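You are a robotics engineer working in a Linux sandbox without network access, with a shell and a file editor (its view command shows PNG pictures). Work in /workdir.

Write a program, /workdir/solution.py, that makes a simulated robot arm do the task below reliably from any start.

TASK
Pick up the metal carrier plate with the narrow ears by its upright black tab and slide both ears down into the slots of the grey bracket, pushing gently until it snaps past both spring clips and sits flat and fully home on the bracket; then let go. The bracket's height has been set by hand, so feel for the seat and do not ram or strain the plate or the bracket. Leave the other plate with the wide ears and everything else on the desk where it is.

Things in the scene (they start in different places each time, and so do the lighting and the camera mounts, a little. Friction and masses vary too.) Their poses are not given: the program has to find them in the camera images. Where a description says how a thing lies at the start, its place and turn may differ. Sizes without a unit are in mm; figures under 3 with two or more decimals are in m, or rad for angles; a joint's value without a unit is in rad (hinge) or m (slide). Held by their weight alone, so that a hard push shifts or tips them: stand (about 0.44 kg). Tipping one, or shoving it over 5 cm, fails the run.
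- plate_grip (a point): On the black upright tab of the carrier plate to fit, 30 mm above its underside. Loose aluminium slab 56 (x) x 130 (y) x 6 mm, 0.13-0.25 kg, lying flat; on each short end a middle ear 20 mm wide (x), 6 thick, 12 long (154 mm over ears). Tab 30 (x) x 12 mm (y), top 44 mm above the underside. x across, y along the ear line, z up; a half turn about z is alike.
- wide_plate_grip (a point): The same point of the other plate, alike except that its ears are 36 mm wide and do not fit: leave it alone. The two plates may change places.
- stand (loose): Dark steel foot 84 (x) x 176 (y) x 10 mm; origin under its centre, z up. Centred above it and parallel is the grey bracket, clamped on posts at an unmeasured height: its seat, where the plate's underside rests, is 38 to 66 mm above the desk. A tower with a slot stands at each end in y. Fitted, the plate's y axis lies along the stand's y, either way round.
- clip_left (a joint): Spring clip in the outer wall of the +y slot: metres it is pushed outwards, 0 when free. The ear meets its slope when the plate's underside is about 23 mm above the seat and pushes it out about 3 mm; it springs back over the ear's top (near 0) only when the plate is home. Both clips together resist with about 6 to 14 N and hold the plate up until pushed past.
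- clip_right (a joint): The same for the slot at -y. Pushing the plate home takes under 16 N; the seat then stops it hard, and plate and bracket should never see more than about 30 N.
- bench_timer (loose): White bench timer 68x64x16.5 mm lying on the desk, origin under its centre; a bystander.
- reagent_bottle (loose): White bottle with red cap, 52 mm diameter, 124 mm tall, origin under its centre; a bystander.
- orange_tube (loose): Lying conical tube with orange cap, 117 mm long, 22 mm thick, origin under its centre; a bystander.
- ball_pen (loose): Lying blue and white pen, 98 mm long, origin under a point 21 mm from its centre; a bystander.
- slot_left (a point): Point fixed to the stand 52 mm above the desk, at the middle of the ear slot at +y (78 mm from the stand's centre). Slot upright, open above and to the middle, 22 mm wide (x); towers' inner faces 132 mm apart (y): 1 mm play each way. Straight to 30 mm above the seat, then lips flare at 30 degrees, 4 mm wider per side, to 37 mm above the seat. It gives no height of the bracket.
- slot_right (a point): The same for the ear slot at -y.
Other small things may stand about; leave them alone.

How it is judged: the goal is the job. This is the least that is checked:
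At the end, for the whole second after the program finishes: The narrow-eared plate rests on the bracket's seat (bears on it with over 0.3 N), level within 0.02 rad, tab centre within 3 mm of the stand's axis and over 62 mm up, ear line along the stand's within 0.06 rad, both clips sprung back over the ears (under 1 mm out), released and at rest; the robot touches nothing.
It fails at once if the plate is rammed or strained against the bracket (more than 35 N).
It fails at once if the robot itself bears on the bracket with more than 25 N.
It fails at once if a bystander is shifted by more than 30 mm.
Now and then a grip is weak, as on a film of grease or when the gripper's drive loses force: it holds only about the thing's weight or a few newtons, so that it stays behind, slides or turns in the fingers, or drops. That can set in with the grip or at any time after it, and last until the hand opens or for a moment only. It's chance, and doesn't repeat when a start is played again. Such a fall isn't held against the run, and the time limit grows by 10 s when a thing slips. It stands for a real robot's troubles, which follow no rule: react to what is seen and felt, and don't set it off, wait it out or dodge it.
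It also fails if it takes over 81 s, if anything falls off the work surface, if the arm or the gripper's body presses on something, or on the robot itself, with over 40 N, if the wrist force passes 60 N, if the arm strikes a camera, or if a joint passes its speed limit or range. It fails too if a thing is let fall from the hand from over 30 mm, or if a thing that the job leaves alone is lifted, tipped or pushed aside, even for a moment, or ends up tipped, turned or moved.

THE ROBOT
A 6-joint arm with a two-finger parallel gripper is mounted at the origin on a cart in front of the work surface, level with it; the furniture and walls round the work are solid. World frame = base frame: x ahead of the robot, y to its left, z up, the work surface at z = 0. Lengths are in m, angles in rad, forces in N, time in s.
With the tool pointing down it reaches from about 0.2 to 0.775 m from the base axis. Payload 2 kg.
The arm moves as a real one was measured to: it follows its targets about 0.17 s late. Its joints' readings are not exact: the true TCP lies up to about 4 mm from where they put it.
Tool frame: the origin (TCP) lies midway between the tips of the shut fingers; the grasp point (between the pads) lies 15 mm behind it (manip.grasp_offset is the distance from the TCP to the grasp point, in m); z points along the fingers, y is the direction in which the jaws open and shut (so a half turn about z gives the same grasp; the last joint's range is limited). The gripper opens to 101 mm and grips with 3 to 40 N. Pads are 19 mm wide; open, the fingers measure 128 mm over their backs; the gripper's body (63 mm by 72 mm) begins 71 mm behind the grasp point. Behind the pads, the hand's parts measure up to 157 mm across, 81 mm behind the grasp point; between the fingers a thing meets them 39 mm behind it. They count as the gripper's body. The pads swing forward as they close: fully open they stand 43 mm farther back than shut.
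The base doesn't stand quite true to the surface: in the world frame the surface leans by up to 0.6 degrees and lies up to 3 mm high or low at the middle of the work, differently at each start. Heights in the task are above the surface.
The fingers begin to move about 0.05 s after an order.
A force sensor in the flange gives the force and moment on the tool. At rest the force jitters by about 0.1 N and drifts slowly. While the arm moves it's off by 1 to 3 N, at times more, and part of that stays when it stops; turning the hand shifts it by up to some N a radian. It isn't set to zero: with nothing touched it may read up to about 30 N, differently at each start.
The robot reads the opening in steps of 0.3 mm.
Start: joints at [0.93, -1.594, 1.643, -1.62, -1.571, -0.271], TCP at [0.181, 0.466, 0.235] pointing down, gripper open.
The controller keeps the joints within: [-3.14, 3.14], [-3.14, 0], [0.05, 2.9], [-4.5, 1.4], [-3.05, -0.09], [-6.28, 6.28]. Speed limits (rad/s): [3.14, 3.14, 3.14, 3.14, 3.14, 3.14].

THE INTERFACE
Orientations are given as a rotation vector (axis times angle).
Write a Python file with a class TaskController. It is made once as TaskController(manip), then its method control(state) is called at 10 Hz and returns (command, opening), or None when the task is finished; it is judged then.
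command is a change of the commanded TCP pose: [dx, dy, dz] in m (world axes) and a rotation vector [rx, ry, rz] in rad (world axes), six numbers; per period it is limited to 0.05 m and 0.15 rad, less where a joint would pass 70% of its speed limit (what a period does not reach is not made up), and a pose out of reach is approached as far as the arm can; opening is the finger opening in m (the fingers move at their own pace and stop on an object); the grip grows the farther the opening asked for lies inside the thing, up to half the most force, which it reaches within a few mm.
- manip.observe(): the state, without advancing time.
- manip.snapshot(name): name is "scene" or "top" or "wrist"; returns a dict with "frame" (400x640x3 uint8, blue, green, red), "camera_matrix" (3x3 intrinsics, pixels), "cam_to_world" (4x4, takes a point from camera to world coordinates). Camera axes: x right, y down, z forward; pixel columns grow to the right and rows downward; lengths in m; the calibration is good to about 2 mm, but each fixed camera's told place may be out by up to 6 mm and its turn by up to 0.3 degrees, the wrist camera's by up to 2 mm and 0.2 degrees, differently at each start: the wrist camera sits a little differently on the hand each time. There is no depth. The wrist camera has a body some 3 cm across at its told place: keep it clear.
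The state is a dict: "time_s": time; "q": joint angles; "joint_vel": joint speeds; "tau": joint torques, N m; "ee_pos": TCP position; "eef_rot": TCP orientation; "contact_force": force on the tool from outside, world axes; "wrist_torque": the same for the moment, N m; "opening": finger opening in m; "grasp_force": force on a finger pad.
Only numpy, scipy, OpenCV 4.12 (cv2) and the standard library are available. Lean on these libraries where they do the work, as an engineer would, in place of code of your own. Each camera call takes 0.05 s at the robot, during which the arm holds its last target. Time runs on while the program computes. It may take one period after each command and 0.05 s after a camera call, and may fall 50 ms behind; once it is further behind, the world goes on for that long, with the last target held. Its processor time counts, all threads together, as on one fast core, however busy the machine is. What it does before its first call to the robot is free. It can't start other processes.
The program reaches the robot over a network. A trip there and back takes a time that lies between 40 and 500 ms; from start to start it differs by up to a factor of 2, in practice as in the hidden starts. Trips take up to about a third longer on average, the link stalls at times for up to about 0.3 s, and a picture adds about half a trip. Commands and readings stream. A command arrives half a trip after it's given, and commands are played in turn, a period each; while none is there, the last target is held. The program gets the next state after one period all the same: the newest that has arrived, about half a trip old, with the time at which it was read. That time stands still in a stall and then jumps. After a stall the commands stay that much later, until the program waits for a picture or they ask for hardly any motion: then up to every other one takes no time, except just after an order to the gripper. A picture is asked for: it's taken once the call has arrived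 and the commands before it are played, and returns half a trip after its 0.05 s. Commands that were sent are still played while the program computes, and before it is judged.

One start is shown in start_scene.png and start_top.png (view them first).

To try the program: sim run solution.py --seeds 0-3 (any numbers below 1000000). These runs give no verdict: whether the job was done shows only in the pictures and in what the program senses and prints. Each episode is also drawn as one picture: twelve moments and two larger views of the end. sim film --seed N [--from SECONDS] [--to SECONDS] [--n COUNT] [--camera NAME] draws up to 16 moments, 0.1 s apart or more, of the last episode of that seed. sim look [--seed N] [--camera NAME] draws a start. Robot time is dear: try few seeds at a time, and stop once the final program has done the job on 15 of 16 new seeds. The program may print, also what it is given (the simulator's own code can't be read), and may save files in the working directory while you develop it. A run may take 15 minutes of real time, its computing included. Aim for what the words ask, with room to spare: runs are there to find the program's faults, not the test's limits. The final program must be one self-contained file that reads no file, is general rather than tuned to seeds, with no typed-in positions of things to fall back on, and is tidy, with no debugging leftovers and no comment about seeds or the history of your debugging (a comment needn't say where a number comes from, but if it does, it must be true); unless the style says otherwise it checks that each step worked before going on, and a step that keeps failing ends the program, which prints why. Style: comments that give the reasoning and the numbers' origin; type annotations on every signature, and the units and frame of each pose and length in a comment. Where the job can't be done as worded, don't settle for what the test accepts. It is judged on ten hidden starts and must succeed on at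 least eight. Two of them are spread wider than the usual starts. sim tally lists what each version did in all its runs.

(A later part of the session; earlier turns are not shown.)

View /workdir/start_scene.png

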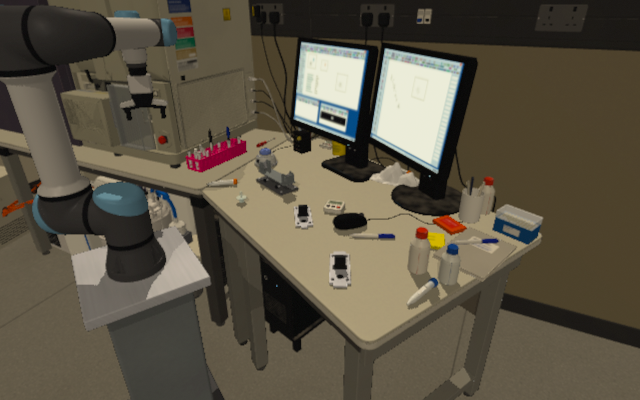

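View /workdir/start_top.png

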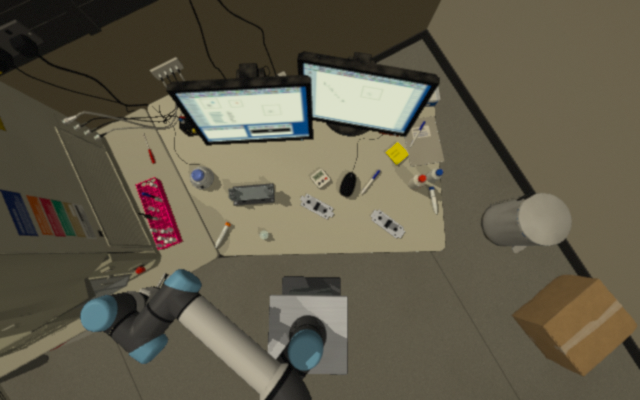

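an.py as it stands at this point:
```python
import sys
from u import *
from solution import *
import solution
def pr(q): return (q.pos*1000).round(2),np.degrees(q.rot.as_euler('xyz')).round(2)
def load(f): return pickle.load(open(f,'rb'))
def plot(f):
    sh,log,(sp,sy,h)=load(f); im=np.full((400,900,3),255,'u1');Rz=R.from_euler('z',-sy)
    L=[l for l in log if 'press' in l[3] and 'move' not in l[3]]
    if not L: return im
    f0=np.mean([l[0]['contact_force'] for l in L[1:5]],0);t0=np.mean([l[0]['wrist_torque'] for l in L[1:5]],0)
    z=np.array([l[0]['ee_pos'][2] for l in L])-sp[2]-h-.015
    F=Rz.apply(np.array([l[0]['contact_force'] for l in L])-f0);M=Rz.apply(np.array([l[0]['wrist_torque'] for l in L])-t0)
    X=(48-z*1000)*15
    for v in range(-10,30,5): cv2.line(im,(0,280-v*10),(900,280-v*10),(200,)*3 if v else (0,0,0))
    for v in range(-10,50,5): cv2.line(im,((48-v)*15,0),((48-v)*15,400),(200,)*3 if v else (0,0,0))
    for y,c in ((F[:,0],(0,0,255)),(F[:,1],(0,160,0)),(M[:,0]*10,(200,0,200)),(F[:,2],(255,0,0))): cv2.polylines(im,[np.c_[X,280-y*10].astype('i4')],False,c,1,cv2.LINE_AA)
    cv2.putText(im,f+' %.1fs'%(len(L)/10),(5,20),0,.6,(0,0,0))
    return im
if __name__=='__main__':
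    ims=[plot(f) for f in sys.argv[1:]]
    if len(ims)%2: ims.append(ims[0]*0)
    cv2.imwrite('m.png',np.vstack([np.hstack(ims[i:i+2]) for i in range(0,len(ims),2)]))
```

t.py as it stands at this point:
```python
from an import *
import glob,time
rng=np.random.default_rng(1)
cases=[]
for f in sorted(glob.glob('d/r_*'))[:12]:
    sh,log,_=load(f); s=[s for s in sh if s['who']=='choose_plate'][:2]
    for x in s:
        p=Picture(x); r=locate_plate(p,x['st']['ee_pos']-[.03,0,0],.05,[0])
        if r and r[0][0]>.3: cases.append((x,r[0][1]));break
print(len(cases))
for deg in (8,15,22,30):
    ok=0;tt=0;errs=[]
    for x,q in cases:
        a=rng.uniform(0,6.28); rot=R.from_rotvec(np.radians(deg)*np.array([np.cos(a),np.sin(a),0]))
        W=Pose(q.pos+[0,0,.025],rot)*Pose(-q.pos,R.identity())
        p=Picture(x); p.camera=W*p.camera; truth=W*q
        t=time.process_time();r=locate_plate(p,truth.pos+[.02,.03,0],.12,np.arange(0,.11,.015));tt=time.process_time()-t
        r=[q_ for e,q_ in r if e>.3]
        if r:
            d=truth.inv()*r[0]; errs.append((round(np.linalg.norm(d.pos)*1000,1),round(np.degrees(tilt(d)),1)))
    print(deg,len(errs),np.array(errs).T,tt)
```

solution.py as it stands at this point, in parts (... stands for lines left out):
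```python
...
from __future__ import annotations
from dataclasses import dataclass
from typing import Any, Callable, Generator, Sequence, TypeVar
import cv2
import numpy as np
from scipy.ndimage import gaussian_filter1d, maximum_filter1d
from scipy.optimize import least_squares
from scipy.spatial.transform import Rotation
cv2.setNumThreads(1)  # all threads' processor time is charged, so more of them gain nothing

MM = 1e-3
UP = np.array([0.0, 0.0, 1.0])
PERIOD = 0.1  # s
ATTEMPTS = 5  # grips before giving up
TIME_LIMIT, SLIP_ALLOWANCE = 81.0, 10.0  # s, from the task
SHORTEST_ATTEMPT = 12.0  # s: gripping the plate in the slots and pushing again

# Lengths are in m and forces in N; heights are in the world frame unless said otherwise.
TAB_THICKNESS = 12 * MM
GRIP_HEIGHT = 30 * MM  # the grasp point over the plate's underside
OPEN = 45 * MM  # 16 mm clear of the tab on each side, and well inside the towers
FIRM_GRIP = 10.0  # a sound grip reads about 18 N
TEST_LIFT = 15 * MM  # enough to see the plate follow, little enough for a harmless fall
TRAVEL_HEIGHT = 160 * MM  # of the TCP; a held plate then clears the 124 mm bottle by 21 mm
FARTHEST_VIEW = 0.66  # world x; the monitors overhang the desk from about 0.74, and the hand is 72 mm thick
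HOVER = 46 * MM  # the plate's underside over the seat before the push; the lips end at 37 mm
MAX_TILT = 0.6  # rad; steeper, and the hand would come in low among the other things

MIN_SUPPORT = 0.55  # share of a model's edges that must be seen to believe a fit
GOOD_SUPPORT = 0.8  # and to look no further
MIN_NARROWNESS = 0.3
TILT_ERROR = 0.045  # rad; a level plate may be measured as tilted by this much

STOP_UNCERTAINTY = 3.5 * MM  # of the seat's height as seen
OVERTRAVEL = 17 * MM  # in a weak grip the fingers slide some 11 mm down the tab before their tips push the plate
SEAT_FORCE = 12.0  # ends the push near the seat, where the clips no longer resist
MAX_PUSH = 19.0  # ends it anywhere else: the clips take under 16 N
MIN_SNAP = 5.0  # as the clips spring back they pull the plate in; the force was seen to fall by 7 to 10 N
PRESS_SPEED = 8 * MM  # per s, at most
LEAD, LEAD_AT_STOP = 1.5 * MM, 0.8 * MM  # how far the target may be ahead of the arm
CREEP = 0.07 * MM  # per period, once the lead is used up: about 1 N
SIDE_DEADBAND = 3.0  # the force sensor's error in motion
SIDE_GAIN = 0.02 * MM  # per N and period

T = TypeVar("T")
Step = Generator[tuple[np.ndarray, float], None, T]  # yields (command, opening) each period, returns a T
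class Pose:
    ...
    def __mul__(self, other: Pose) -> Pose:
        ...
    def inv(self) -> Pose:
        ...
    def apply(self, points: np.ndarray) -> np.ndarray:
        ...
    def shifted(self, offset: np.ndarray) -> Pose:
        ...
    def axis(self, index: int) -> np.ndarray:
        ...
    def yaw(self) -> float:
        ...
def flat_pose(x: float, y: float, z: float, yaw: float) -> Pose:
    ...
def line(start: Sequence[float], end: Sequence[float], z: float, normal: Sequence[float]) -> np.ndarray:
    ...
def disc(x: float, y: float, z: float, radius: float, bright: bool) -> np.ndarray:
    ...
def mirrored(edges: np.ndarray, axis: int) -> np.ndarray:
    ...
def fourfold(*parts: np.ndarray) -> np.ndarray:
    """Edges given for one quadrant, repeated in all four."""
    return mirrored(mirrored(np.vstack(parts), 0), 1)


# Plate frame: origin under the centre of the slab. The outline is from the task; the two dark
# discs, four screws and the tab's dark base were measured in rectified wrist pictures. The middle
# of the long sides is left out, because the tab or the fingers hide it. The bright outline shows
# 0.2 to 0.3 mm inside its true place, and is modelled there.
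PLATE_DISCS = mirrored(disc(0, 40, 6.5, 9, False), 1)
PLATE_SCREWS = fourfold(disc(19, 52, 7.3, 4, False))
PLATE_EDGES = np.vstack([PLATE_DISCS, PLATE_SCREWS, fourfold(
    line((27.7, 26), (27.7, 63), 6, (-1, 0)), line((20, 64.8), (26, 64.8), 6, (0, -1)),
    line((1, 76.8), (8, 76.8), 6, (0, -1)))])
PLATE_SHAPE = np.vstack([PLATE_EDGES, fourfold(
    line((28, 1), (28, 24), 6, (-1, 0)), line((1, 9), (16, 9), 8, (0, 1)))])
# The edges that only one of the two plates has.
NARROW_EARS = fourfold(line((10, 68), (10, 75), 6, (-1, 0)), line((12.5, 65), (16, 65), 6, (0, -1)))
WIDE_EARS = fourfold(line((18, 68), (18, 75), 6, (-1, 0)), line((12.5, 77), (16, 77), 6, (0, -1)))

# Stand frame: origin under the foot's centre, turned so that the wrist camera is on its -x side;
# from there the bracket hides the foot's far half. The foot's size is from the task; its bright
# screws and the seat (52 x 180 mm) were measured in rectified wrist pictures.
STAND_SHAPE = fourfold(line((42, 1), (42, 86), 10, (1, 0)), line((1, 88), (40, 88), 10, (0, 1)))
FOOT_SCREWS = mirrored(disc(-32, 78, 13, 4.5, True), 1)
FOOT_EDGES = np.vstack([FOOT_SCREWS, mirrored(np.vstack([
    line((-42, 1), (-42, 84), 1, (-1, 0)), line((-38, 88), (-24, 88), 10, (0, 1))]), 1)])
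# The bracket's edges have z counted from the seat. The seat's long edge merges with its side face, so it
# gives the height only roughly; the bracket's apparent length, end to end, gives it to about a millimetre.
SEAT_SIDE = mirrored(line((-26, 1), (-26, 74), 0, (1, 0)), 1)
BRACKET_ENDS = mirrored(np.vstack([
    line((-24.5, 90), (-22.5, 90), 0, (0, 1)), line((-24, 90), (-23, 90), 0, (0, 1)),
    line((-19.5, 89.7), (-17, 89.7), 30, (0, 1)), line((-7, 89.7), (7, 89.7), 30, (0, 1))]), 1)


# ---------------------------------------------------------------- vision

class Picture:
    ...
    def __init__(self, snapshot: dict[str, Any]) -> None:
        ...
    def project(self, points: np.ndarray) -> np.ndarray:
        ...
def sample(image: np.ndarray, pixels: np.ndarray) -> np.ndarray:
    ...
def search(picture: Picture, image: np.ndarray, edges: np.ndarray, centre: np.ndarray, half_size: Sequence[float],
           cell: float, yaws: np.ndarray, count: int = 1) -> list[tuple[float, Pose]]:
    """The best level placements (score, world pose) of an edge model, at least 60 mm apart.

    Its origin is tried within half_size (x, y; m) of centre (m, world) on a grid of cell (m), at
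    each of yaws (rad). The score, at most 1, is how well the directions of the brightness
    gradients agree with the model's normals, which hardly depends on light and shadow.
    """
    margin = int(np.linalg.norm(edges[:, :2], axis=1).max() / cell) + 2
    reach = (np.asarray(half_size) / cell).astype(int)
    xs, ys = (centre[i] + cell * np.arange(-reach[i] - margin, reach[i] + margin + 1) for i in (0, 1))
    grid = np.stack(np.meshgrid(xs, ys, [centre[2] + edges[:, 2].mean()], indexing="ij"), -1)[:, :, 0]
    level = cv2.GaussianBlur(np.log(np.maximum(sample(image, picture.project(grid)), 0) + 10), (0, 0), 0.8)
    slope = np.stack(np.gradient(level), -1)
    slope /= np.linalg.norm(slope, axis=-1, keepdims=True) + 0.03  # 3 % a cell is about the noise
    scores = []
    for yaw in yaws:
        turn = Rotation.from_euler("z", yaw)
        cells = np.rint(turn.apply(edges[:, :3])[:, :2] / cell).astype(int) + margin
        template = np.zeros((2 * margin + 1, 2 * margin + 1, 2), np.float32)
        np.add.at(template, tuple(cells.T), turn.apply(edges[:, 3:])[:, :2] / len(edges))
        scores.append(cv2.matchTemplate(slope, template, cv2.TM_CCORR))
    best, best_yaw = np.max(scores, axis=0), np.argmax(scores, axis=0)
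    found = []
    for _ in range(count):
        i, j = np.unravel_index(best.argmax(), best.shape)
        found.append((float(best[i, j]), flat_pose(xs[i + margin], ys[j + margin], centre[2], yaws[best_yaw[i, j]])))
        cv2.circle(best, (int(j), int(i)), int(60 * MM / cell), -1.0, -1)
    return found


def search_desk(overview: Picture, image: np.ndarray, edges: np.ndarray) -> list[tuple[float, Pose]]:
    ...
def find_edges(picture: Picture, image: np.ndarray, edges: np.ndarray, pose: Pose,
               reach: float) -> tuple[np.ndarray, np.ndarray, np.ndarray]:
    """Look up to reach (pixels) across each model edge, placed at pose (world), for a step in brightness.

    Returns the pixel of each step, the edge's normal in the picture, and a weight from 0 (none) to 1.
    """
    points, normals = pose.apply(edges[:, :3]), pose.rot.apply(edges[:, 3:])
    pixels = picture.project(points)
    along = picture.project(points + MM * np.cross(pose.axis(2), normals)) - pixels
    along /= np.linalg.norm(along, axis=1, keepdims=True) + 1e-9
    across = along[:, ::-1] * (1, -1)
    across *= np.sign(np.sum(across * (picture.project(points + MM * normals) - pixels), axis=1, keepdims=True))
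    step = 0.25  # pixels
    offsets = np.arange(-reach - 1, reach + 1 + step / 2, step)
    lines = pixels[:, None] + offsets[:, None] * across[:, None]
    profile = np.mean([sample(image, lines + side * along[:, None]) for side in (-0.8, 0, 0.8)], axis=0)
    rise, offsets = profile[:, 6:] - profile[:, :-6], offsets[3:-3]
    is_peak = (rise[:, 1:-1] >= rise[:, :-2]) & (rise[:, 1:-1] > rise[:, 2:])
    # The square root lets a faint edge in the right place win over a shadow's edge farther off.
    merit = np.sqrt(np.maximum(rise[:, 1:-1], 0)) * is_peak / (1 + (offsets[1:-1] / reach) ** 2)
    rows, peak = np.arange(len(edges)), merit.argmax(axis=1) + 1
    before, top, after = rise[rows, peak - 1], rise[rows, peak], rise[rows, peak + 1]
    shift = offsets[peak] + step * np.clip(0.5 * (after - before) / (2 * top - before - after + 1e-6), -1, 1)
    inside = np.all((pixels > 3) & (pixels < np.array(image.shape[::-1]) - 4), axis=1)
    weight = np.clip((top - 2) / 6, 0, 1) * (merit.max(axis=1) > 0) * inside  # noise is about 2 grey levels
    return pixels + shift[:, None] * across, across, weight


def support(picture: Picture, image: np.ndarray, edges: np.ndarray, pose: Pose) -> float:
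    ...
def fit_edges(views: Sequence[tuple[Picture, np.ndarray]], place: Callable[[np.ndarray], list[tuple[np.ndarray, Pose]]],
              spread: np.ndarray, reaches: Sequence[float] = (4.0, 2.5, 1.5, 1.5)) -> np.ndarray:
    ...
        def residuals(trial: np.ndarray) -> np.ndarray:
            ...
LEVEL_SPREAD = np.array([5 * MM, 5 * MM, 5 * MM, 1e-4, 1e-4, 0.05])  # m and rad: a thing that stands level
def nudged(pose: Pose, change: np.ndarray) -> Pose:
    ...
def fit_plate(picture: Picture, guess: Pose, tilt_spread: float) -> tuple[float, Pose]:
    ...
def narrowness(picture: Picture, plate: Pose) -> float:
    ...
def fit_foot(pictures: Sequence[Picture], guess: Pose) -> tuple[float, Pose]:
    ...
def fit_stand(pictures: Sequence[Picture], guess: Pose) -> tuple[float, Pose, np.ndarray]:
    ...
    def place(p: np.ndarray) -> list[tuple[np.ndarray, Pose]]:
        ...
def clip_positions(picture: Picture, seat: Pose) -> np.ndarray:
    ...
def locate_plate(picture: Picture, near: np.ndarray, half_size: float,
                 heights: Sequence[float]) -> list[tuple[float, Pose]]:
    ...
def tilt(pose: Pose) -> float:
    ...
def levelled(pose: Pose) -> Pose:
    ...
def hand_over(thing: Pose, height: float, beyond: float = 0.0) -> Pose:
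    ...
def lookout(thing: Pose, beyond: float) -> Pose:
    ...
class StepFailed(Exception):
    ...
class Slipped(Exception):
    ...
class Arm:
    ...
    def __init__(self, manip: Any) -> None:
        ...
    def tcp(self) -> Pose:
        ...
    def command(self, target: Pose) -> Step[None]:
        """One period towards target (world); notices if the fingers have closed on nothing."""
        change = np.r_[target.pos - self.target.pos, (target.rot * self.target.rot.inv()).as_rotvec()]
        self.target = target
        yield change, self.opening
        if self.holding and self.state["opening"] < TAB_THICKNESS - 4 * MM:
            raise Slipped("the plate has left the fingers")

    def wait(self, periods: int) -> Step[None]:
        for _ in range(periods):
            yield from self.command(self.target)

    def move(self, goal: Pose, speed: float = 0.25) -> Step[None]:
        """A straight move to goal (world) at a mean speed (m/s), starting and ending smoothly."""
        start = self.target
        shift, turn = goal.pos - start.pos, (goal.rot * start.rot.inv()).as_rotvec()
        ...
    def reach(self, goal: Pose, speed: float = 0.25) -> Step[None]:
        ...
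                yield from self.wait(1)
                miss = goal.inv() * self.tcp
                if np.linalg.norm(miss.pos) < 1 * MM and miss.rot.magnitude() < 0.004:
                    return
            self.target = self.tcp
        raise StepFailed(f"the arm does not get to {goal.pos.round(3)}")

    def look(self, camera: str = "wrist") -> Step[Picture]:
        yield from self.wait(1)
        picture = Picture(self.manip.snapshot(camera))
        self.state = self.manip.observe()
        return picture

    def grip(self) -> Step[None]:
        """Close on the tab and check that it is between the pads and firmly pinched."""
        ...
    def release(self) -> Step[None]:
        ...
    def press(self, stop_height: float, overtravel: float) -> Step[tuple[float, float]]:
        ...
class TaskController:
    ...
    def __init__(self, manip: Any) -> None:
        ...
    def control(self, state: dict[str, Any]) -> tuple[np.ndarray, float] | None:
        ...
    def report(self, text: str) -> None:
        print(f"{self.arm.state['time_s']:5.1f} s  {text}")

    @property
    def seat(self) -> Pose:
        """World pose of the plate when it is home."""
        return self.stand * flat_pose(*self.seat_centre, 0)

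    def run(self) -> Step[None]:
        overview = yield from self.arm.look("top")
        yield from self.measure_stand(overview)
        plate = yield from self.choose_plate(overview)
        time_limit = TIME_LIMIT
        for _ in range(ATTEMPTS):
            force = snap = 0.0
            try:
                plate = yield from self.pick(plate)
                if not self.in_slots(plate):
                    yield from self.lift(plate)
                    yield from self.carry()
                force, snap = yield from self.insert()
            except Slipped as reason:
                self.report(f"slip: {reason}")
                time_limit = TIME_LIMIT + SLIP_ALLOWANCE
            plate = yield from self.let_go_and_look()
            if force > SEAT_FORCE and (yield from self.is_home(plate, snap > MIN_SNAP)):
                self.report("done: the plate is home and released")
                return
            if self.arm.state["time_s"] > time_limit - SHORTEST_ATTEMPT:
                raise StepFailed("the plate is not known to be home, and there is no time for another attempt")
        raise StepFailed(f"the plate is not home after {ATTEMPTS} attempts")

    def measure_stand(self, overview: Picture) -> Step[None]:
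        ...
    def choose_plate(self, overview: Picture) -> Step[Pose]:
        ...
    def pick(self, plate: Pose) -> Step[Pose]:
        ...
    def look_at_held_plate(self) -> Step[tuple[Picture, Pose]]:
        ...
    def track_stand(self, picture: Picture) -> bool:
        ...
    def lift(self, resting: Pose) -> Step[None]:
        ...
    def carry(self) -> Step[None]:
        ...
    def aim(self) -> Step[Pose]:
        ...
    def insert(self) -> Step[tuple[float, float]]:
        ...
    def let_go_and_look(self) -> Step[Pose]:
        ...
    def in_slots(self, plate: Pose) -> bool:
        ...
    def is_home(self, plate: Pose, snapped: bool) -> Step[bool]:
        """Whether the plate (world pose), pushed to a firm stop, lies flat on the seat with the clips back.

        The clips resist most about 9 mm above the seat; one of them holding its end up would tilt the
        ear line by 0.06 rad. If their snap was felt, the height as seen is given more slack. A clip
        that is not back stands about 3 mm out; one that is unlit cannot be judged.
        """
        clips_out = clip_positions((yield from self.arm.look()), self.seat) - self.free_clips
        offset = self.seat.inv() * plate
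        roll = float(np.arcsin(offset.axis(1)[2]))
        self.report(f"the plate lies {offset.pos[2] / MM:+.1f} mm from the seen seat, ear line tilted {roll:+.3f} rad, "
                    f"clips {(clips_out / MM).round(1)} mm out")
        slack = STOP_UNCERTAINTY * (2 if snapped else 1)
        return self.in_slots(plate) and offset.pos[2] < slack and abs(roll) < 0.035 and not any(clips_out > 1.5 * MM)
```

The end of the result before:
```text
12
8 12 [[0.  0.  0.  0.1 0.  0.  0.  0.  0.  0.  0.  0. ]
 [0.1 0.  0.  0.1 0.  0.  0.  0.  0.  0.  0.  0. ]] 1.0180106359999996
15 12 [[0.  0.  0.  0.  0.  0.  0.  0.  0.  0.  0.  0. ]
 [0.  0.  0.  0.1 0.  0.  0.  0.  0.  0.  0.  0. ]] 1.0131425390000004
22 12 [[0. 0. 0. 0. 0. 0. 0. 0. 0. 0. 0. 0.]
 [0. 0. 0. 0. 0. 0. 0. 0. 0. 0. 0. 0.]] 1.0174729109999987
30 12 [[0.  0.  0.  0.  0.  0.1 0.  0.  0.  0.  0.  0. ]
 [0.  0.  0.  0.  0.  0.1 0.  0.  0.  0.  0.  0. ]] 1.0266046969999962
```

```bash
cd /workdir; python3 - <<'E'
s=open('solution.py').read()
def rep(a,b):
    global s
    assert s.count(a)==1,a
    s=s.replace(a,b)
rep('''    line((-24.5, 90), (-22.5, 90), 0, (0, 1)), line((-24, 90), (-23, 90), 0, (0, 1)),
    line((-19.5, 89.7), (-17, 89.7), 30, (0, 1)), line((-7, 89.7), (7, 89.7), 30, (0, 1))]), 1)''',
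'''    line((-24.5, 90), (-22.5, 90), 0, (0, 1)),  # the seat's end
    line((-19.5, 89.7), (-17, 89.7), 30, (0, 1)), line((-7, 89.7), (7, 89.7), 30, (0, 1))]), 1)  # the tower's top''')
rep("# screws and the seat (52 x 180 mm) were measured","# screws, the seat (52 x 180 mm) and the towers were measured")
rep("# 3 % a cell is about the noise","# slopes under 3 % a cell count for little")
rep("# noise is about 2 grey levels","# 2 grey levels may be noise")
rep("gives it to about a millimetre.","gives it to 1 or 2 mm.")
rep("# rad; a level plate may be measured as tilted by this much","# rad; level plates were measured as tilted by up to 0.03")
rep("LEAD, LEAD_AT_STOP = 1.5 * MM, 0.8 * MM  # how far the target may be ahead of the arm","LEAD, LEAD_AT_STOP = 1.5 * MM, 0.8 * MM  # how far the target may be ahead of the arm: about 20 and 10 N")
rep("OPEN = 45","OPEN = 45") 
rep("def wait(self, periods: int) -> Step[None]:\n","def wait(self, periods: int) -> Step[None]:\n        \"\"\"Hold the target.\"\"\"\n")
rep("-> Step[Picture]:\n","-> Step[Picture]:\n        \"\"\"Take a picture, and refresh the state to go with it.\"\"\"\n")
rep("def run(self) -> Step[None]:\n","def run(self) -> Step[None]:\n        \"\"\"The whole job. Each attempt starts from wherever the plate then lies.\"\"\"\n")
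open('solution.py','w').write(s)
E
awk 'length>120' solution.py; sed -n 265,440p solution.py; sim run solution.py --seeds 100-103
```

```text
            for (edges, pose), seen in zip(place(trial * spread), matches):
                points = pose.apply(edges[:, :3])
                for (picture, _), (found, across, weight) in zip(views, seen):
                    miss = np.sum((picture.project(points) - found) * across, axis=1) / (reach / 3)
                    misses.append(weight * (reach / 3) * np.sign(miss) * np.sqrt(np.log1p(miss ** 2)))  # Cauchy loss
            return np.concatenate(misses)

        params = least_squares(residuals, params, method="lm", max_nfev=60, xtol=1e-3, ftol=1e-3).x
    return params * spread


LEVEL_SPREAD = np.array([5 * MM, 5 * MM, 5 * MM, 1e-4, 1e-4, 0.05])  # m and rad: a thing that stands level


def nudged(pose: Pose, change: np.ndarray) -> Pose:
    """The pose moved by change[:3] (m) and turned by change[3:6] (rad), both in its own axes."""
    return pose * Pose(change[:3], Rotation.from_rotvec(change[3:6]))


def fit_plate(picture: Picture, guess: Pose, tilt_spread: float) -> tuple[float, Pose]:
    """Support and world pose of a plate that lies close to guess (world), tilted by about tilt_spread (rad)."""
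    spread = np.array([5 * MM, 5 * MM, 5 * MM, tilt_spread, tilt_spread, 0.05])
    pose = nudged(guess, fit_edges([(picture, picture.blue)], lambda p: [(PLATE_EDGES, nudged(guess, p))], spread))
    return support(picture, picture.blue, np.vstack([PLATE_DISCS, PLATE_SCREWS]), pose), pose


def narrowness(picture: Picture, plate: Pose) -> float:
    """From -1 (wide ears) to 1 (narrow ears), for the plate at a world pose."""
    return support(picture, picture.blue, NARROW_EARS, plate) - support(picture, picture.blue, WIDE_EARS, plate)


def fit_foot(pictures: Sequence[Picture], guess: Pose) -> tuple[float, Pose]:
    """Support and world pose of the stand's foot, from a guess (world) good to 35 mm and 12 degrees."""
    first = pictures[0]
    _, guess = search(first, first.red, np.vstack([FOOT_EDGES, FOOT_SCREWS]), guess.pos, (0.035, 0.035), 1.2 * MM,
                      guess.yaw + np.radians(np.arange(-12, 13, 1.5)))[0]
    views = [(picture, picture.red) for picture in pictures]
    foot = nudged(guess, fit_edges(views, lambda p: [(FOOT_EDGES, nudged(guess, p))], LEVEL_SPREAD))
    return float(np.mean([support(*view, FOOT_EDGES, foot) for view in views])), foot


def fit_stand(pictures: Sequence[Picture], guess: Pose) -> tuple[float, Pose, np.ndarray]:
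    """Support, world pose and the seat's centre (m, stand frame) of the stand near guess (world).

    The stand is taken as level, so the desk's lean shows as a shift of the seat along y, of up to 1 mm.
    """
    _, foot = fit_foot(pictures, guess)
    views = [(picture, picture.red) for picture in pictures]
    heights = np.arange(35, 70) * MM  # the task's 38 to 66 mm, and the foot's error
    side, ends = (np.array([sum(support(*view, edges, foot.shifted(h * UP)) for view in views) for h in heights])
                  for edges in (SEAT_SIDE, BRACKET_ENDS))
    height = heights[np.argmax(gaussian_filter1d(ends + 0.5 * maximum_filter1d(side, 9), 1.0))]

    def place(p: np.ndarray) -> list[tuple[np.ndarray, Pose]]:
        return [(FOOT_EDGES, nudged(foot, p)), (BRACKET_ENDS, nudged(foot, p) * flat_pose(0, p[6], height + p[7], 0))]

    params = fit_edges(views, place, np.r_[LEVEL_SPREAD, 1 * MM, 5 * MM], (2.0, 1.5, 1.5))
    seen = np.mean([support(*view, *part) for view in views for part in place(params)])
    return float(seen), nudged(foot, params), np.array([0.0, params[6], height + params[7]])


def clip_positions(picture: Picture, seat: Pose) -> np.ndarray:
    """How far (m) the +y and the -y clip stand from the centre of the seat (world pose); NaN where unlit.

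    A clip's top shows as a bright strip 2 mm wide, about 82 mm out and 26 mm above the seat.
    """
    outward = np.arange(78, 88, 0.1) * MM
    positions = []
    for side in (1, -1):
        grid = np.stack(np.meshgrid(np.arange(-5, 6) * MM, side * outward, [26 * MM]), -1)[:, :, 0]
        pixels = picture.project(seat.apply(grid.reshape(-1, 3))).reshape(*grid.shape[:2], 2)
        profile = gaussian_filter1d(sample(picture.red, pixels).mean(axis=1), 4)
        ridge = profile[15:-15] - np.maximum(profile[:-30], profile[30:])  # against 1.5 mm to either side
        positions.append(outward[15 + ridge.argmax()] if ridge.max() > 12 else np.nan)
    return np.array(positions)


def locate_plate(picture: Picture, near: np.ndarray, half_size: float,
                 heights: Sequence[float]) -> list[tuple[float, Pose]]:
    """Plates (narrowness, world pose) within half_size (m) of near (m, world), narrowest first.

    They may lie at any yaw, somewhat tilted, and at about any of heights (m, world).
    """
    guesses = [guess for z in heights
               for guess in search(picture, picture.blue, PLATE_SHAPE, np.r_[near[:2], z], (half_size, half_size),
                                   2 * MM, np.radians(np.arange(-90, 90, 4)), 2)]
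    plates = []
    for _, pose in sorted(guesses, key=lambda guess: -guess[0])[:5]:
        for _ in range(2):
            seen, pose = fit_plate(picture, pose, 0.3)
        if seen > MIN_SUPPORT:
            plates.append((seen, narrowness(picture, pose), pose))
    return [(ears, pose) for seen, ears, pose in sorted(plates, key=lambda plate: -plate[0] - plate[1])]


def tilt(pose: Pose) -> float:
    """Angle (rad) between the pose's z axis and its parent's."""
    return float(np.arccos(np.clip(pose.axis(2)[2], -1, 1)))


def levelled(pose: Pose) -> Pose:
    """The pose without its tilt, if that is too small to be told from measuring error."""
    return flat_pose(*pose.pos, pose.yaw) if tilt(pose) < TILT_ERROR else pose


def hand_over(thing: Pose, height: float, beyond: float = 0.0) -> Pose:
    """World pose of the TCP pointing down at a thing (world pose), jaws along the thing's y.

    The TCP is height (m) over the thing's origin and beyond (m) along its x. The camera, 100 mm to
    the side of the fingers, is then on the thing's -x side: towards the robot, away from the monitors.
    """
    return thing * Pose(np.array([beyond, 0.0, height]), Rotation.from_euler("y", np.pi))


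def lookout(thing: Pose, beyond: float) -> Pose:
    """World pose of the TCP from which to see a thing from travel height, up to beyond (m) past it."""
    return hand_over(flat_pose(*thing.pos[:2], 0, thing.yaw), TRAVEL_HEIGHT,
                     float(np.clip(FARTHEST_VIEW - thing.pos[0], 0, beyond)))


# ---------------------------------------------------------------- the arm

class StepFailed(Exception):
    """A step cannot be done; this ends the program."""


class Slipped(Exception):
    """The plate is not held as it should be; it has to be found and gripped anew."""


class Arm:
    """Motions and measurements. Each is a generator that yields one command per control period."""

    def __init__(self, manip: Any) -> None:
        self.manip = manip
        self.state: dict[str, Any] = manip.observe()
        self.target = self.tcp  # the commanded TCP pose, world frame
        self.opening = OPEN  # the commanded opening, m
        self.holding = False

    @property
    def tcp(self) -> Pose:
        """The measured TCP pose, world frame."""
        return Pose(np.array(self.state["ee_pos"]), Rotation.from_rotvec(self.state["eef_rot"]))

    def command(self, target: Pose) -> Step[None]:
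        """One period towards target (world); notices if the fingers have closed on nothing."""
        change = np.r_[target.pos - self.target.pos, (target.rot * self.target.rot.inv()).as_rotvec()]
        self.target = target
        yield change, self.opening
        if self.holding and self.state["opening"] < TAB_THICKNESS - 4 * MM:
            raise Slipped("the plate has left the fingers")

    def wait(self, periods: int) -> Step[None]:
        """Hold the target."""
        for _ in range(periods):
            yield from self.command(self.target)

    def move(self, goal: Pose, speed: float = 0.25) -> Step[None]:
        """A straight move to goal (world) at a mean speed (m/s), starting and ending smoothly."""
        start = self.target
        shift, turn = goal.pos - start.pos, (goal.rot * start.rot.inv()).as_rotvec()
        distance, angle = np.linalg.norm(shift), np.linalg.norm(turn)
        # The peak speed is 1.5 times the mean. The limits are 1.5 rad/s for the hand and 2.2 rad/s for the
        # last joint, which also undoes the base's turn: up to distance / 0.4 at the nearest reach.
        seconds = max(distance / speed, angle / 0.9, (angle + distance / 0.4) / 1.35, min(0.6, 4 * distance ** 0.5))
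        for share in np.linspace(0, 1, int(seconds / PERIOD) + 2)[1:]:
            eased = share ** 2 * (3 - 2 * share)
            yield from self.command(Pose(start.pos + eased * shift, Rotation.from_rotvec(eased * turn) * start.rot))

    def reach(self, goal: Pose, speed: float = 0.25) -> Step[None]:
        """Move to goal (world) and wait until the arm is there, making up for what the controller cut off."""
        for _ in range(3):
            yield from self.move(goal, speed)
            for _ in range(15):
                yield from self.wait(1)
seed 100: ran (43.19 s, 1.22 s of it while the program computed)
  peaks (forces smoothed over 0.04 s; joint_speed as a share of its limit): {'wrist_N': 13.64, 'joint_speed': 0.54}
  printed:
      5.3 s  stand at [0.578 0.166], seat 65 mm up
      7.5 s  plate at [ 0.498 -0.055], narrowness -0.88
      9.4 s  plate at [ 0.517 -0.244], narrowness +1.00
     37.8 s  felt a snap of 7.7 N, then 13 N at -0.8 mm from the seen seat
     41.8 s  the plate lies -0.4 mm from the seen seat, ear line tilted -0.011 rad, clips [-0.5  0.6] mm out
     41.8 s  done: the plate is home and released
seed 101: ran (44.33 s, 1.2 s of it while the program computed)
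  peaks (forces smoothed over 0.04 s; joint_speed as a share of its limit): {'wrist_N': 13.01, 'joint_speed': 0.54}
  printed:
      5.7 s  stand at [0.63 0.15], seat 49 mm up
      8.1 s  plate at [ 0.451 -0.068], narrowness -0.98
     10.6 s  plate at [ 0.441 -0.317], narrowness +0.95
     39.2 s  felt a snap of 7.8 N, then 12 N at -1.0 mm from the seen seat
     42.9 s  the plate lies -0.9 mm from the seen seat, ear line tilted -0.030 rad, clips [-0.2  0.2] mm out
     42.9 s  done: the plate is home and released
seed 102: ran (44.83 s, 1.2 s of it while the program computed)
  peaks (forces smoothed over 0.04 s; joint_speed as a share of its limit): {'wrist_N': 13.18, 'joint_speed': 0.54}
  printed:
      5.1 s  stand at [0.554 0.248], seat 58 mm up
      8.0 s  plate at [ 0.423 -0.093], narrowness -0.84
     10.5 s  plate at [ 0.523 -0.42 ], narrowness +0.99
     39.8 s  felt a snap of 8.2 N, then 13 N at -0.7 mm from the seen seat
     43.5 s  the plate lies -0.7 mm from the seen seat, ear line tilted +0.006 rad, clips [-0.3  nan] mm out
     43.5 s  done: the plate is home and released
seed 103: ran (43.14 s, 1.0 s of it while the program computed)
  peaks (forces smoothed over 0.04 s; joint_speed as a share of its limit): {'wrist_N': 13.98, 'joint_speed': 0.54}
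  printed:
      6.2 s  stand at [0.656 0.083], seat 64 mm up
      9.0 s  plate at [ 0.406 -0.257], narrowness +0.94
     38.4 s  felt a snap of 8.6 N, then 13 N at -0.6 mm from the seen seat
     41.8 s  the plate lies -0.0 mm from the seen seat, ear line tilted -0.016 rad, clips [0.3 nan] mm out
     41.8 s  done: the plate is home and released
seed 100 drawn, picture: /workdir/pics/film_22_100.png
seed 101 drawn, picture: /workdir/pics/film_22_101.png
seed 102 drawn, picture: /workdir/pics/film_22_102.png
seed 103 drawn, picture: /workdir/pics/film_22_103.png
4 run
```

View /workdir/pics/film_22_101.png

```bash
cd /workdir; cat > t.py <<'E'
from an import *
import glob
for f in sorted(glob.glob('d/r_*')):
    sh,log,(sp,sy,h)=load(f); out=[]
    for s in sh:
        if s['who'] in('aim','lift','look_at_held_plate'):
            p=Picture(s); T=Pose(s['st']['ee_pos'],R.from_rotvec(s['st']['eef_rot']))*hand_over(flat_pose(0,0,0,0),.015).inv()
            su,q=fit_plate(p,T,.1); o=T.inv()*q
            if su>.8: out.append((o.rot.as_euler('xyz')[:2]*1000).round(0))
    print(f,*out)
E
python3 t.py
```

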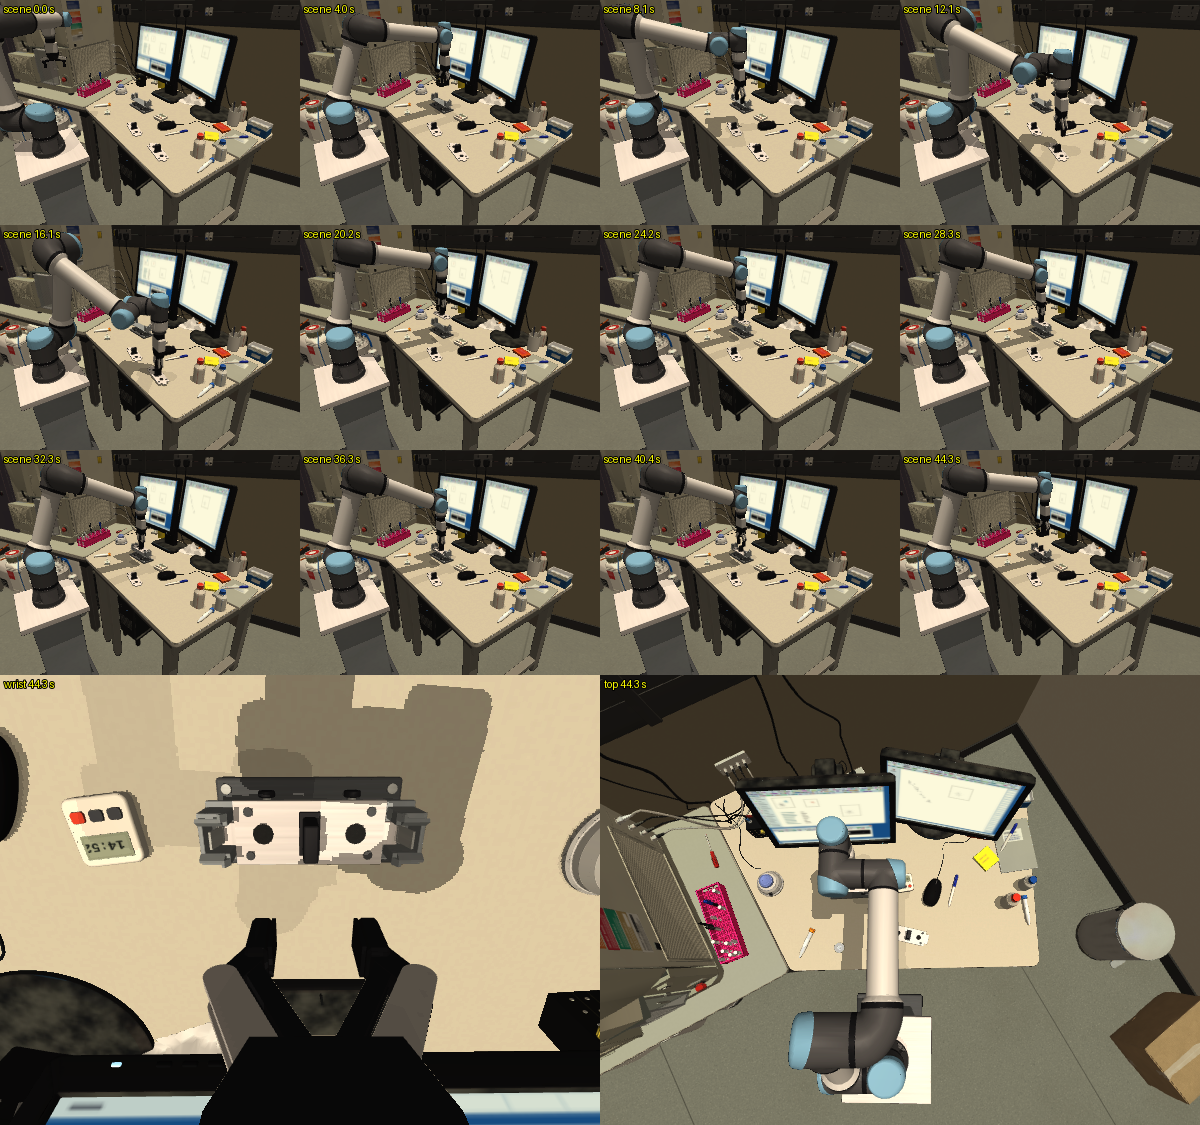

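```text
d/r_000_1630.pkl [-7. -6.] [-13.  -6.] [-9. -7.]
d/r_001_1632.pkl [-11.  -4.] [-12.  -4.] [-7. -5.] [-8. -1.]
d/r_002_1802.pkl [-8. -7.] [ -5. -11.] [-6. -7.]
d/r_003_1799.pkl [-9. -9.] [  0. -17.] [ -2. -18.]
d/r_004_1804.pkl [-7. -1.] [-12.  -2.] [-10.  -1.]
d/r_005_1803.pkl [1. 0.] [ 2. -3.] [-0. -6.]
d/r_006_1896.pkl [1. 0.] [ -1. -16.] [ 5. -8.] [  1. -11.]
d/r_007_1916.pkl [-7. -6.] [ -4. -12.] [-5. -7.]
d/r_008_1935.pkl [-7. -1.] [-13.  -3.] [-11.  -2.]
d/r_009_1954.pkl [-6. -4.] [7. 3.]
d/r_010_2109.pkl [-10.  -4.]
d/r_011_2128.pkl [-2.  8.] [ 5. 10.] [ 1. 10.]
d/r_012_2147.pkl [ -5. -17.]
```

```bash
cd /workdir; sed -i 's/        return self.in_slots(plate) and offset.pos\[2\] < slack and abs(roll) < 0.035 and not any(clips_out > 1.5 \* MM)/        return (self.in_slots(plate) and offset.pos[2] < slack and abs(roll) < TILT_ERROR\n                and not any(clips_out > 1.5 * MM))/; s/^SHORTEST_ATTEMPT = 12.0  # s: gripping the plate in the slots and pushing again/SHORTEST_ATTEMPT = 16.0  # s: gripping the plate in the slots, pushing again and looking, with some to spare/' solution.py; tail -4 solution.py; sim run solution.py --seeds 200-203 | grep -v drawn;  sim run solution.py --seeds 204-207 | grep -v drawn
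```

```text
                    f"clips {(clips_out / MM).round(1)} mm out")
        slack = STOP_UNCERTAINTY * (2 if snapped else 1)
        return (self.in_slots(plate) and offset.pos[2] < slack and abs(roll) < TILT_ERROR
                and not any(clips_out > 1.5 * MM))
seed 200: ran (48.38 s, 1.18 s of it while the program computed)
  peaks (forces smoothed over 0.04 s; joint_speed as a share of its limit): {'wrist_N': 14.39, 'joint_speed': 0.55}
  printed:
      5.5 s  stand at [0.506 0.294], seat 55 mm up
      8.4 s  plate at [ 0.463 -0.082], narrowness -0.95
     10.7 s  plate at [ 0.513 -0.294], narrowness +0.99
     43.0 s  felt a snap of 9.9 N, then 12 N at -0.7 mm from the seen seat
     47.0 s  the plate lies -0.4 mm from the seen seat, ear line tilted -0.007 rad, clips [-0.5  0.5] mm out
     47.0 s  done: the plate is home and released
seed 201: ran (45.96 s, 1.19 s of it while the program computed)
  peaks (forces smoothed over 0.04 s; joint_speed as a share of its limit): {'wrist_N': 14.03, 'joint_speed': 0.53}
  printed:
      6.0 s  stand at [0.641 0.125], seat 59 mm up
      8.6 s  plate at [ 0.436 -0.114], narrowness -0.94
     10.9 s  plate at [ 0.502 -0.342], narrowness +0.99
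     40.9 s  felt a snap of 9.0 N, then 13 N at -1.1 mm from the seen seat
     44.6 s  the plate lies -1.1 mm from the seen seat, ear line tilted +0.009 rad, clips [-0.1  0.2] mm out
     44.6 s  done: the plate is home and released
seed 202: ran (58.08 s, 2.7 s of it while the program computed)
  peaks (forces smoothed over 0.04 s; joint_speed as a share of its limit): {'wrist_N': 17.35, 'joint_speed': 0.6}
  printed:
      6.0 s  stand at [0.424 0.068], seat 47 mm up
      8.4 s  plate at [ 0.421 -0.131], narrowness -0.98
     10.6 s  plate at [ 0.497 -0.306], narrowness +0.99
     17.7 s  slip: the grip is weak: on lifting, the plate slid 15 mm
     52.6 s  felt a snap of 8.7 N, then 13 N at -0.9 mm from the seen seat
     56.7 s  the plate lies -0.6 mm from the seen seat, ear line tilted +0.000 rad, clips [-0.2  0.2] mm out
     56.7 s  done: the plate is home and released
seed 203: ran (43.63 s, 1.2 s of it while the program computed)
  peaks (forces smoothed over 0.04 s; joint_speed as a share of its limit): {'wrist_N': 13.59, 'joint_speed': 0.54}
  printed:
      5.2 s  stand at [0.629 0.119], seat 48 mm up
      7.5 s  plate at [ 0.478 -0.121], narrowness -0.91
      9.7 s  plate at [ 0.526 -0.384], narrowness +1.00
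     38.5 s  felt a snap of 6.7 N, then 12 N at -0.9 mm from the seen seat
     42.2 s  the plate lies -0.3 mm from the seen seat, ear line tilted -0.019 rad, clips [ 0.1 -0.2] mm out
     42.2 s  done: the plate is home and released
4 run
seed 204: ran (41.78 s, 1.23 s of it while the program computed)
  peaks (forces smoothed over 0.04 s; joint_speed as a share of its limit): {'wrist_N': 12.19, 'joint_speed': 0.52}
  printed:
      5.2 s  stand at [0.587 0.182], seat 38 mm up
      7.6 s  plate at [ 0.463 -0.097], narrowness -0.93
      9.8 s  plate at [ 0.594 -0.313], narrowness +0.99
     36.9 s  felt a snap of 8.0 N, then 12 N at -0.9 mm from the seen seat
     40.4 s  the plate lies -0.7 mm from the seen seat, ear line tilted -0.003 rad, clips [-0.2  0.4] mm out
     40.4 s  done: the plate is home and released
seed 205: ran (44.33 s, 1.39 s of it while the program computed)
  peaks (forces smoothed over 0.04 s; joint_speed as a share of its limit): {'wrist_N': 12.68, 'joint_speed': 0.5}
  printed:
      5.5 s  stand at [0.67 0.12], seat 52 mm up
      8.0 s  plate at [ 0.472 -0.089], narrowness -0.98
     10.5 s  plate at [ 0.518 -0.415], narrowness +0.96
     39.9 s  felt a snap of 9.8 N, then 12 N at -0.8 mm from the seen seat
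     43.0 s  the plate lies -0.5 mm from the seen seat, ear line tilted +0.000 rad, clips [-0.1  0.1] mm out
     43.0 s  done: the plate is home and released
seed 206: ran (42.94 s, 1.39 s of it while the program computed)
  peaks (forces smoothed over 0.04 s; joint_speed as a share of its limit): {'wrist_N': 11.94, 'joint_speed': 0.52}
  printed:
      5.2 s  stand at [0.585 0.244], seat 64 mm up
      8.8 s  plate at [ 0.469 -0.289], narrowness -0.93
     10.8 s  plate at [ 0.491 -0.065], narrowness +0.96
     38.1 s  felt a snap of 7.8 N, then 12 N at -0.4 mm from the seen seat
     41.6 s  the plate lies -0.5 mm from the seen seat, ear line tilted -0.001 rad, clips [-0.3  0.3] mm out
     41.6 s  done: the plate is home and released
seed 207: ran (43.05 s, 1.23 s of it while the program computed)
  peaks (forces smoothed over 0.04 s; joint_speed as a share of its limit): {'wrist_N': 13.67, 'joint_speed': 0.56}
  printed:
      5.3 s  stand at [0.522 0.23 ], seat 60 mm up
      7.8 s  plate at [ 0.446 -0.086], narrowness -0.92
     10.0 s  plate at [ 0.583 -0.297], narrowness +0.96
     38.2 s  felt a snap of 9.1 N, then 12 N at -0.4 mm from the seen seat
     41.7 s  the plate lies -0.2 mm from the seen seat, ear line tilted -0.018 rad, clips [-0.4  0.4] mm out
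     41.7 s  done: the plate is home and released
4 run
```

```bash
cd /workdir; sim run solution.py --seeds 208-211 | grep -v drawn;  sim run solution.py --seeds 212-215 | grep -v drawn; sim tally; python3 - <<'E'
import cv2,glob,numpy as np
c=[cv2.resize(cv2.imread(glob.glob(f'pics/film_*_{s}.png')[-1])[745:905,170:470],None,fx=1.55,fy=1.55,interpolation=cv2.INTER_CUBIC) for s in range(200,216)]
cv2.imwrite('m.png',np.vstack([np.hstack(c[i:i+4]) for i in range(0,16,4)]))
E
```

View /workdir/m.png

```text
seed 208: ran (46.39 s, 1.01 s of it while the program computed)
  peaks (forces smoothed over 0.04 s; joint_speed as a share of its limit): {'wrist_N': 14.78, 'joint_speed': 0.57}
  printed:
      5.7 s  stand at [0.504 0.149], seat 64 mm up
      9.4 s  plate at [ 0.478 -0.416], narrowness +0.85
     41.0 s  felt a snap of 8.7 N, then 12 N at -0.8 mm from the seen seat
     45.0 s  the plate lies -0.4 mm from the seen seat, ear line tilted +0.001 rad, clips [-0.5  nan] mm out
     45.0 s  done: the plate is home and released
seed 209: ran (46.28 s, 1.0 s of it while the program computed)
  peaks (forces smoothed over 0.04 s; joint_speed as a share of its limit): {'wrist_N': 15.57, 'joint_speed': 0.55}
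  printed:
      5.3 s  stand at [0.511 0.25 ], seat 42 mm up
      8.9 s  plate at [ 0.405 -0.27 ], narrowness +0.98
     40.9 s  felt a snap of 8.4 N, then 13 N at -0.8 mm from the seen seat
     44.8 s  the plate lies -0.4 mm from the seen seat, ear line tilted -0.010 rad, clips [-0.3  0.4] mm out
     44.8 s  done: the plate is home and released
seed 210: ran (43.02 s, 1.22 s of it while the program computed)
  peaks (forces smoothed over 0.04 s; joint_speed as a share of its limit): {'wrist_N': 12.76, 'joint_speed': 0.54}
  printed:
      5.2 s  stand at [0.479 0.33 ], seat 39 mm up
      7.9 s  plate at [ 0.436 -0.064], narrowness -0.89
      9.9 s  plate at [ 0.465 -0.276], narrowness +0.98
     38.2 s  felt a snap of 7.8 N, then 12 N at -0.8 mm from the seen seat
     41.7 s  the plate lies -0.4 mm from the seen seat, ear line tilted -0.023 rad, clips [-0.4  0.5] mm out
     41.7 s  done: the plate is home and released
seed 211: ran (40.58 s, 0.98 s of it while the program computed)
  peaks (forces smoothed over 0.04 s; joint_speed as a share of its limit): {'wrist_N': 12.32, 'joint_speed': 0.52}
  printed:
      5.6 s  stand at [0.578 0.293], seat 48 mm up
      8.0 s  plate at [0.551 0.052], narrowness +0.96
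     35.4 s  felt a snap of 8.7 N, then 13 N at -0.8 mm from the seen seat
     39.2 s  the plate lies -0.6 mm from the seen seat, ear line tilted -0.002 rad, clips [-0.4  0.4] mm out
     39.2 s  done: the plate is home and released
4 run
seed 212: ran (41.43 s, 1.21 s of it while the program computed)
  peaks (forces smoothed over 0.04 s; joint_speed as a share of its limit): {'wrist_N': 11.59, 'joint_speed': 0.53}
  printed:
      5.2 s  stand at [0.644 0.252], seat 45 mm up
      8.7 s  plate at [ 0.483 -0.323], narrowness -0.94
     11.2 s  plate at [0.491 0.007], narrowness +0.82
     36.9 s  felt a snap of 6.4 N, then 12 N at -0.5 mm from the seen seat
     40.1 s  the plate lies -0.5 mm from the seen seat, ear line tilted -0.011 rad, clips [nan 0.2] mm out
     40.1 s  done: the plate is home and released
seed 213: ran (46.08 s, 1.18 s of it while the program computed)
  peaks (forces smoothed over 0.04 s; joint_speed as a share of its limit): {'wrist_N': 12.83, 'joint_speed': 0.5}
  printed:
      5.4 s  stand at [0.604 0.298], seat 50 mm up
      8.3 s  plate at [ 0.444 -0.077], narrowness -0.91
     10.2 s  plate at [ 0.453 -0.245], narrowness +1.00
     40.8 s  felt a snap of 8.4 N, then 12 N at -0.7 mm from the seen seat
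     44.7 s  the plate lies -0.3 mm from the seen seat, ear line tilted -0.005 rad, clips [-0.2  0.2] mm out
     44.7 s  done: the plate is home and released
seed 214: ran (43.29 s, 1.2 s of it while the program computed)
  peaks (forces smoothed over 0.04 s; joint_speed as a share of its limit): {'wrist_N': 13.16, 'joint_speed': 0.54}
  printed:
      5.6 s  stand at [0.533 0.258], seat 51 mm up
      9.3 s  plate at [ 0.503 -0.334], narrowness -0.95
     11.5 s  plate at [ 0.46  -0.085], narrowness +0.96
     38.2 s  felt a snap of 10.0 N, then 12 N at -0.8 mm from the seen seat
     41.9 s  the plate lies -0.6 mm from the seen seat, ear line tilted +0.001 rad, clips [-0.3  0.3] mm out
     41.9 s  done: the plate is home and released
seed 215: ran (40.24 s, 1.0 s of it while the program computed)
  peaks (forces smoothed over 0.04 s; joint_speed as a share of its limit): {'wrist_N': 15.07, 'joint_speed': 0.56}
  printed:
      5.5 s  stand at [0.548 0.118], seat 54 mm up
      7.8 s  plate at [ 0.494 -0.088], narrowness +0.89
     35.3 s  felt a snap of 7.4 N, then 13 N at -0.8 mm from the seen seat
     38.9 s  the plate lies -0.5 mm from the seen seat, ear line tilted -0.018 rad, clips [nan 0.2] mm out
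     38.9 s  done: the plate is home and released
4 run
versions 1-2: 2 runs
version 3, probe2.py: 1 runs, on seeds 1; peak wrist force 21 N, highest fall 0 mm, largest shift of a thing to be left alone 0 mm
version 4, dev.py: 4 runs, on seeds 16,20,22-23; peak wrist force 24 N, highest fall 2 mm, largest shift of a thing to be left alone 0 mm
version 5, dev.py: 4 runs, on seeds 20,23,25,28; peak wrist force 14 N, highest fall 0 mm, largest shift of a thing to be left alone 0 mm
version 6, devA.py: 1 runs, on seeds 23; peak wrist force 12 N, highest fall 81 mm, largest shift of a thing to be left alone 2 mm
version 7, devB.py: 1 runs, on seeds 28; peak wrist force 19 N, highest fall 5 mm, largest shift of a thing to be left alone 0 mm
version 8, devC.py: 1 runs, on seeds 25; peak wrist force 13 N, highest fall 0 mm, largest shift of a thing to be left alone 0 mm
version 9, devD.py: 1 runs, on seeds 22; peak wrist force 16 N, highest fall 53 mm, largest shift of a thing to be left alone 0 mm
version 10, devA.py: 1 runs, on seeds 16; peak wrist force 3 N, highest fall 74 mm, largest shift of a thing to be left alone 28 mm
version 11, devB.py: 1 runs, on seeds 11; peak wrist force 14 N, highest fall 0 mm, largest shift of a thing to be left alone 0 mm
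version 12, devD.py: 1 runs, on seeds 12; peak wrist force 4 N, highest fall 44 mm, largest shift of a thing to be left alone 13 mm
version 13, solution.py: 4 runs, on seeds 100-103; peak wrist force 14 N, highest fall 0 mm, largest shift of a thing to be left alone 0 mm
version 14, solution.py as it stands: 16 runs, on seeds 200-215; peak wrist force 17 N, highest fall 0 mm, largest shift of a thing to be left alone 0 mm
```

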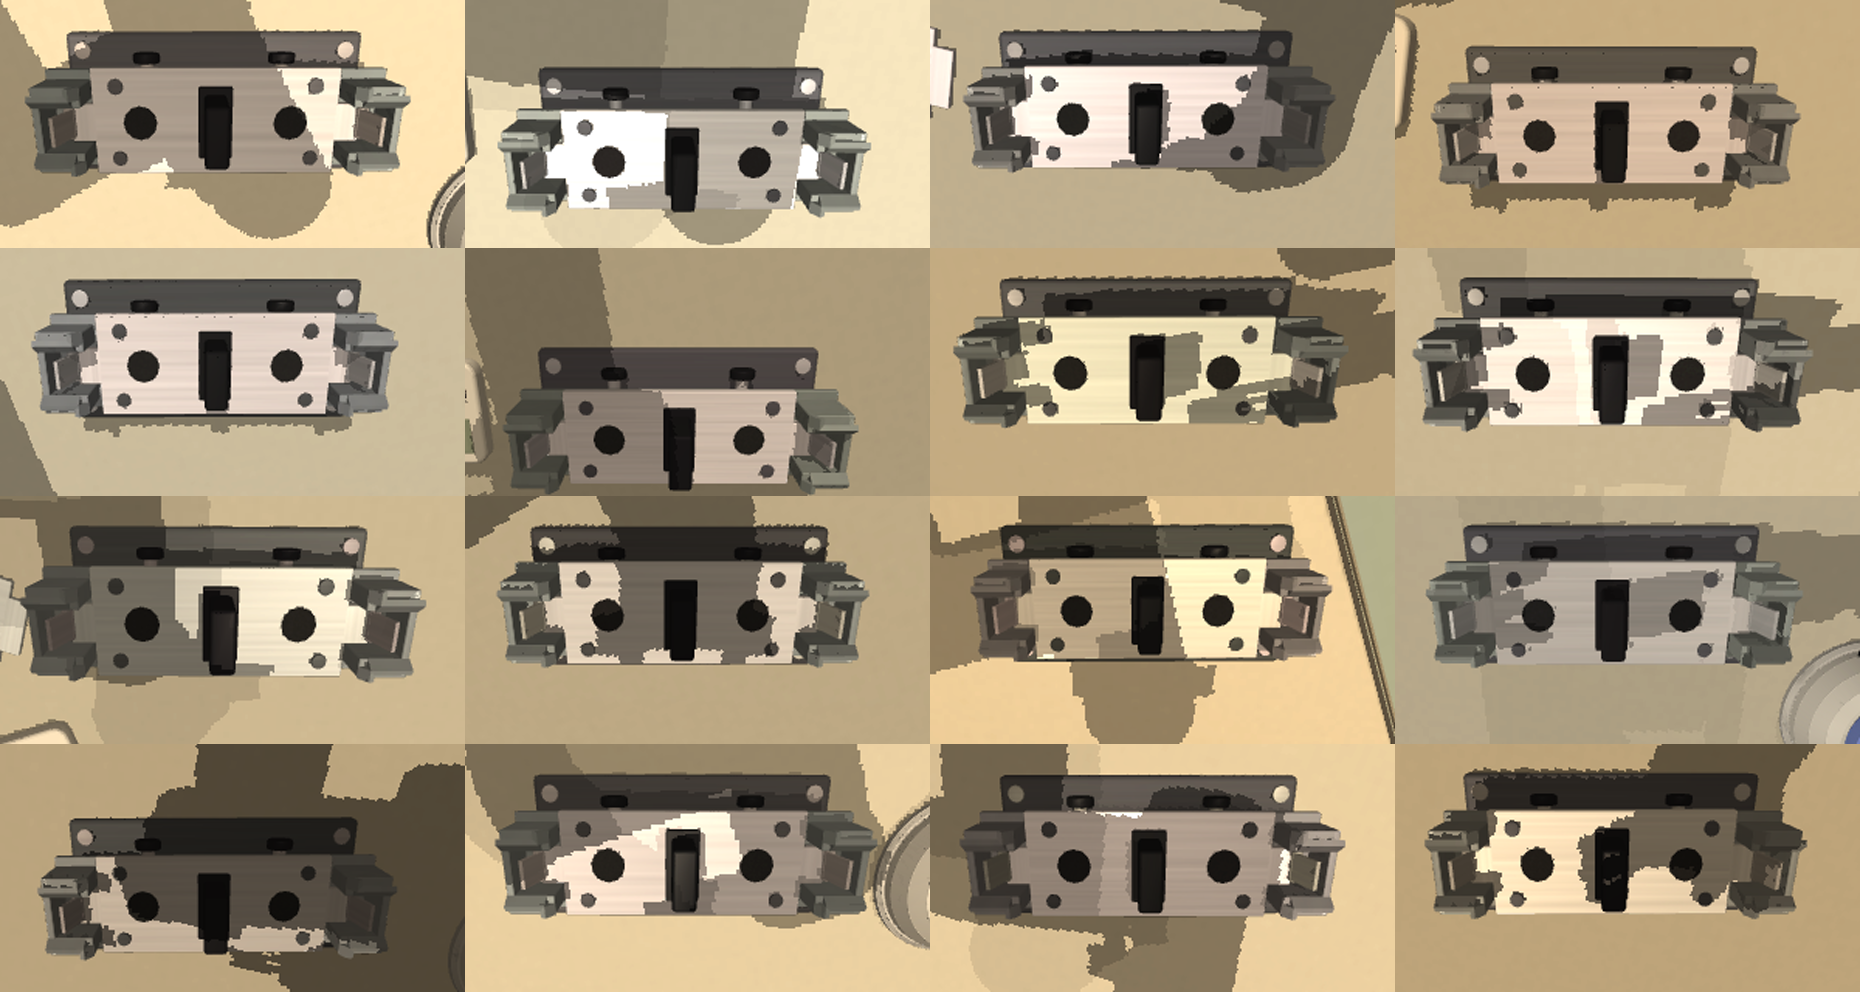

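```bash
cd /workdir; rm -rf d __pycache__ dev*.py probe*.py an.py ctl.py exp.py inj.py rec.py t.py u.py vis.py m.png m2.png; ls; sim tally | tail -1
```

```text
pics
solution.py
start_scene.png
start_top.png
version 14, solution.py as it stands: 16 runs, on seeds 200-215; peak wrist force 17 N, highest fall 0 mm, largest shift of a thing to be left alone 0 mm
```

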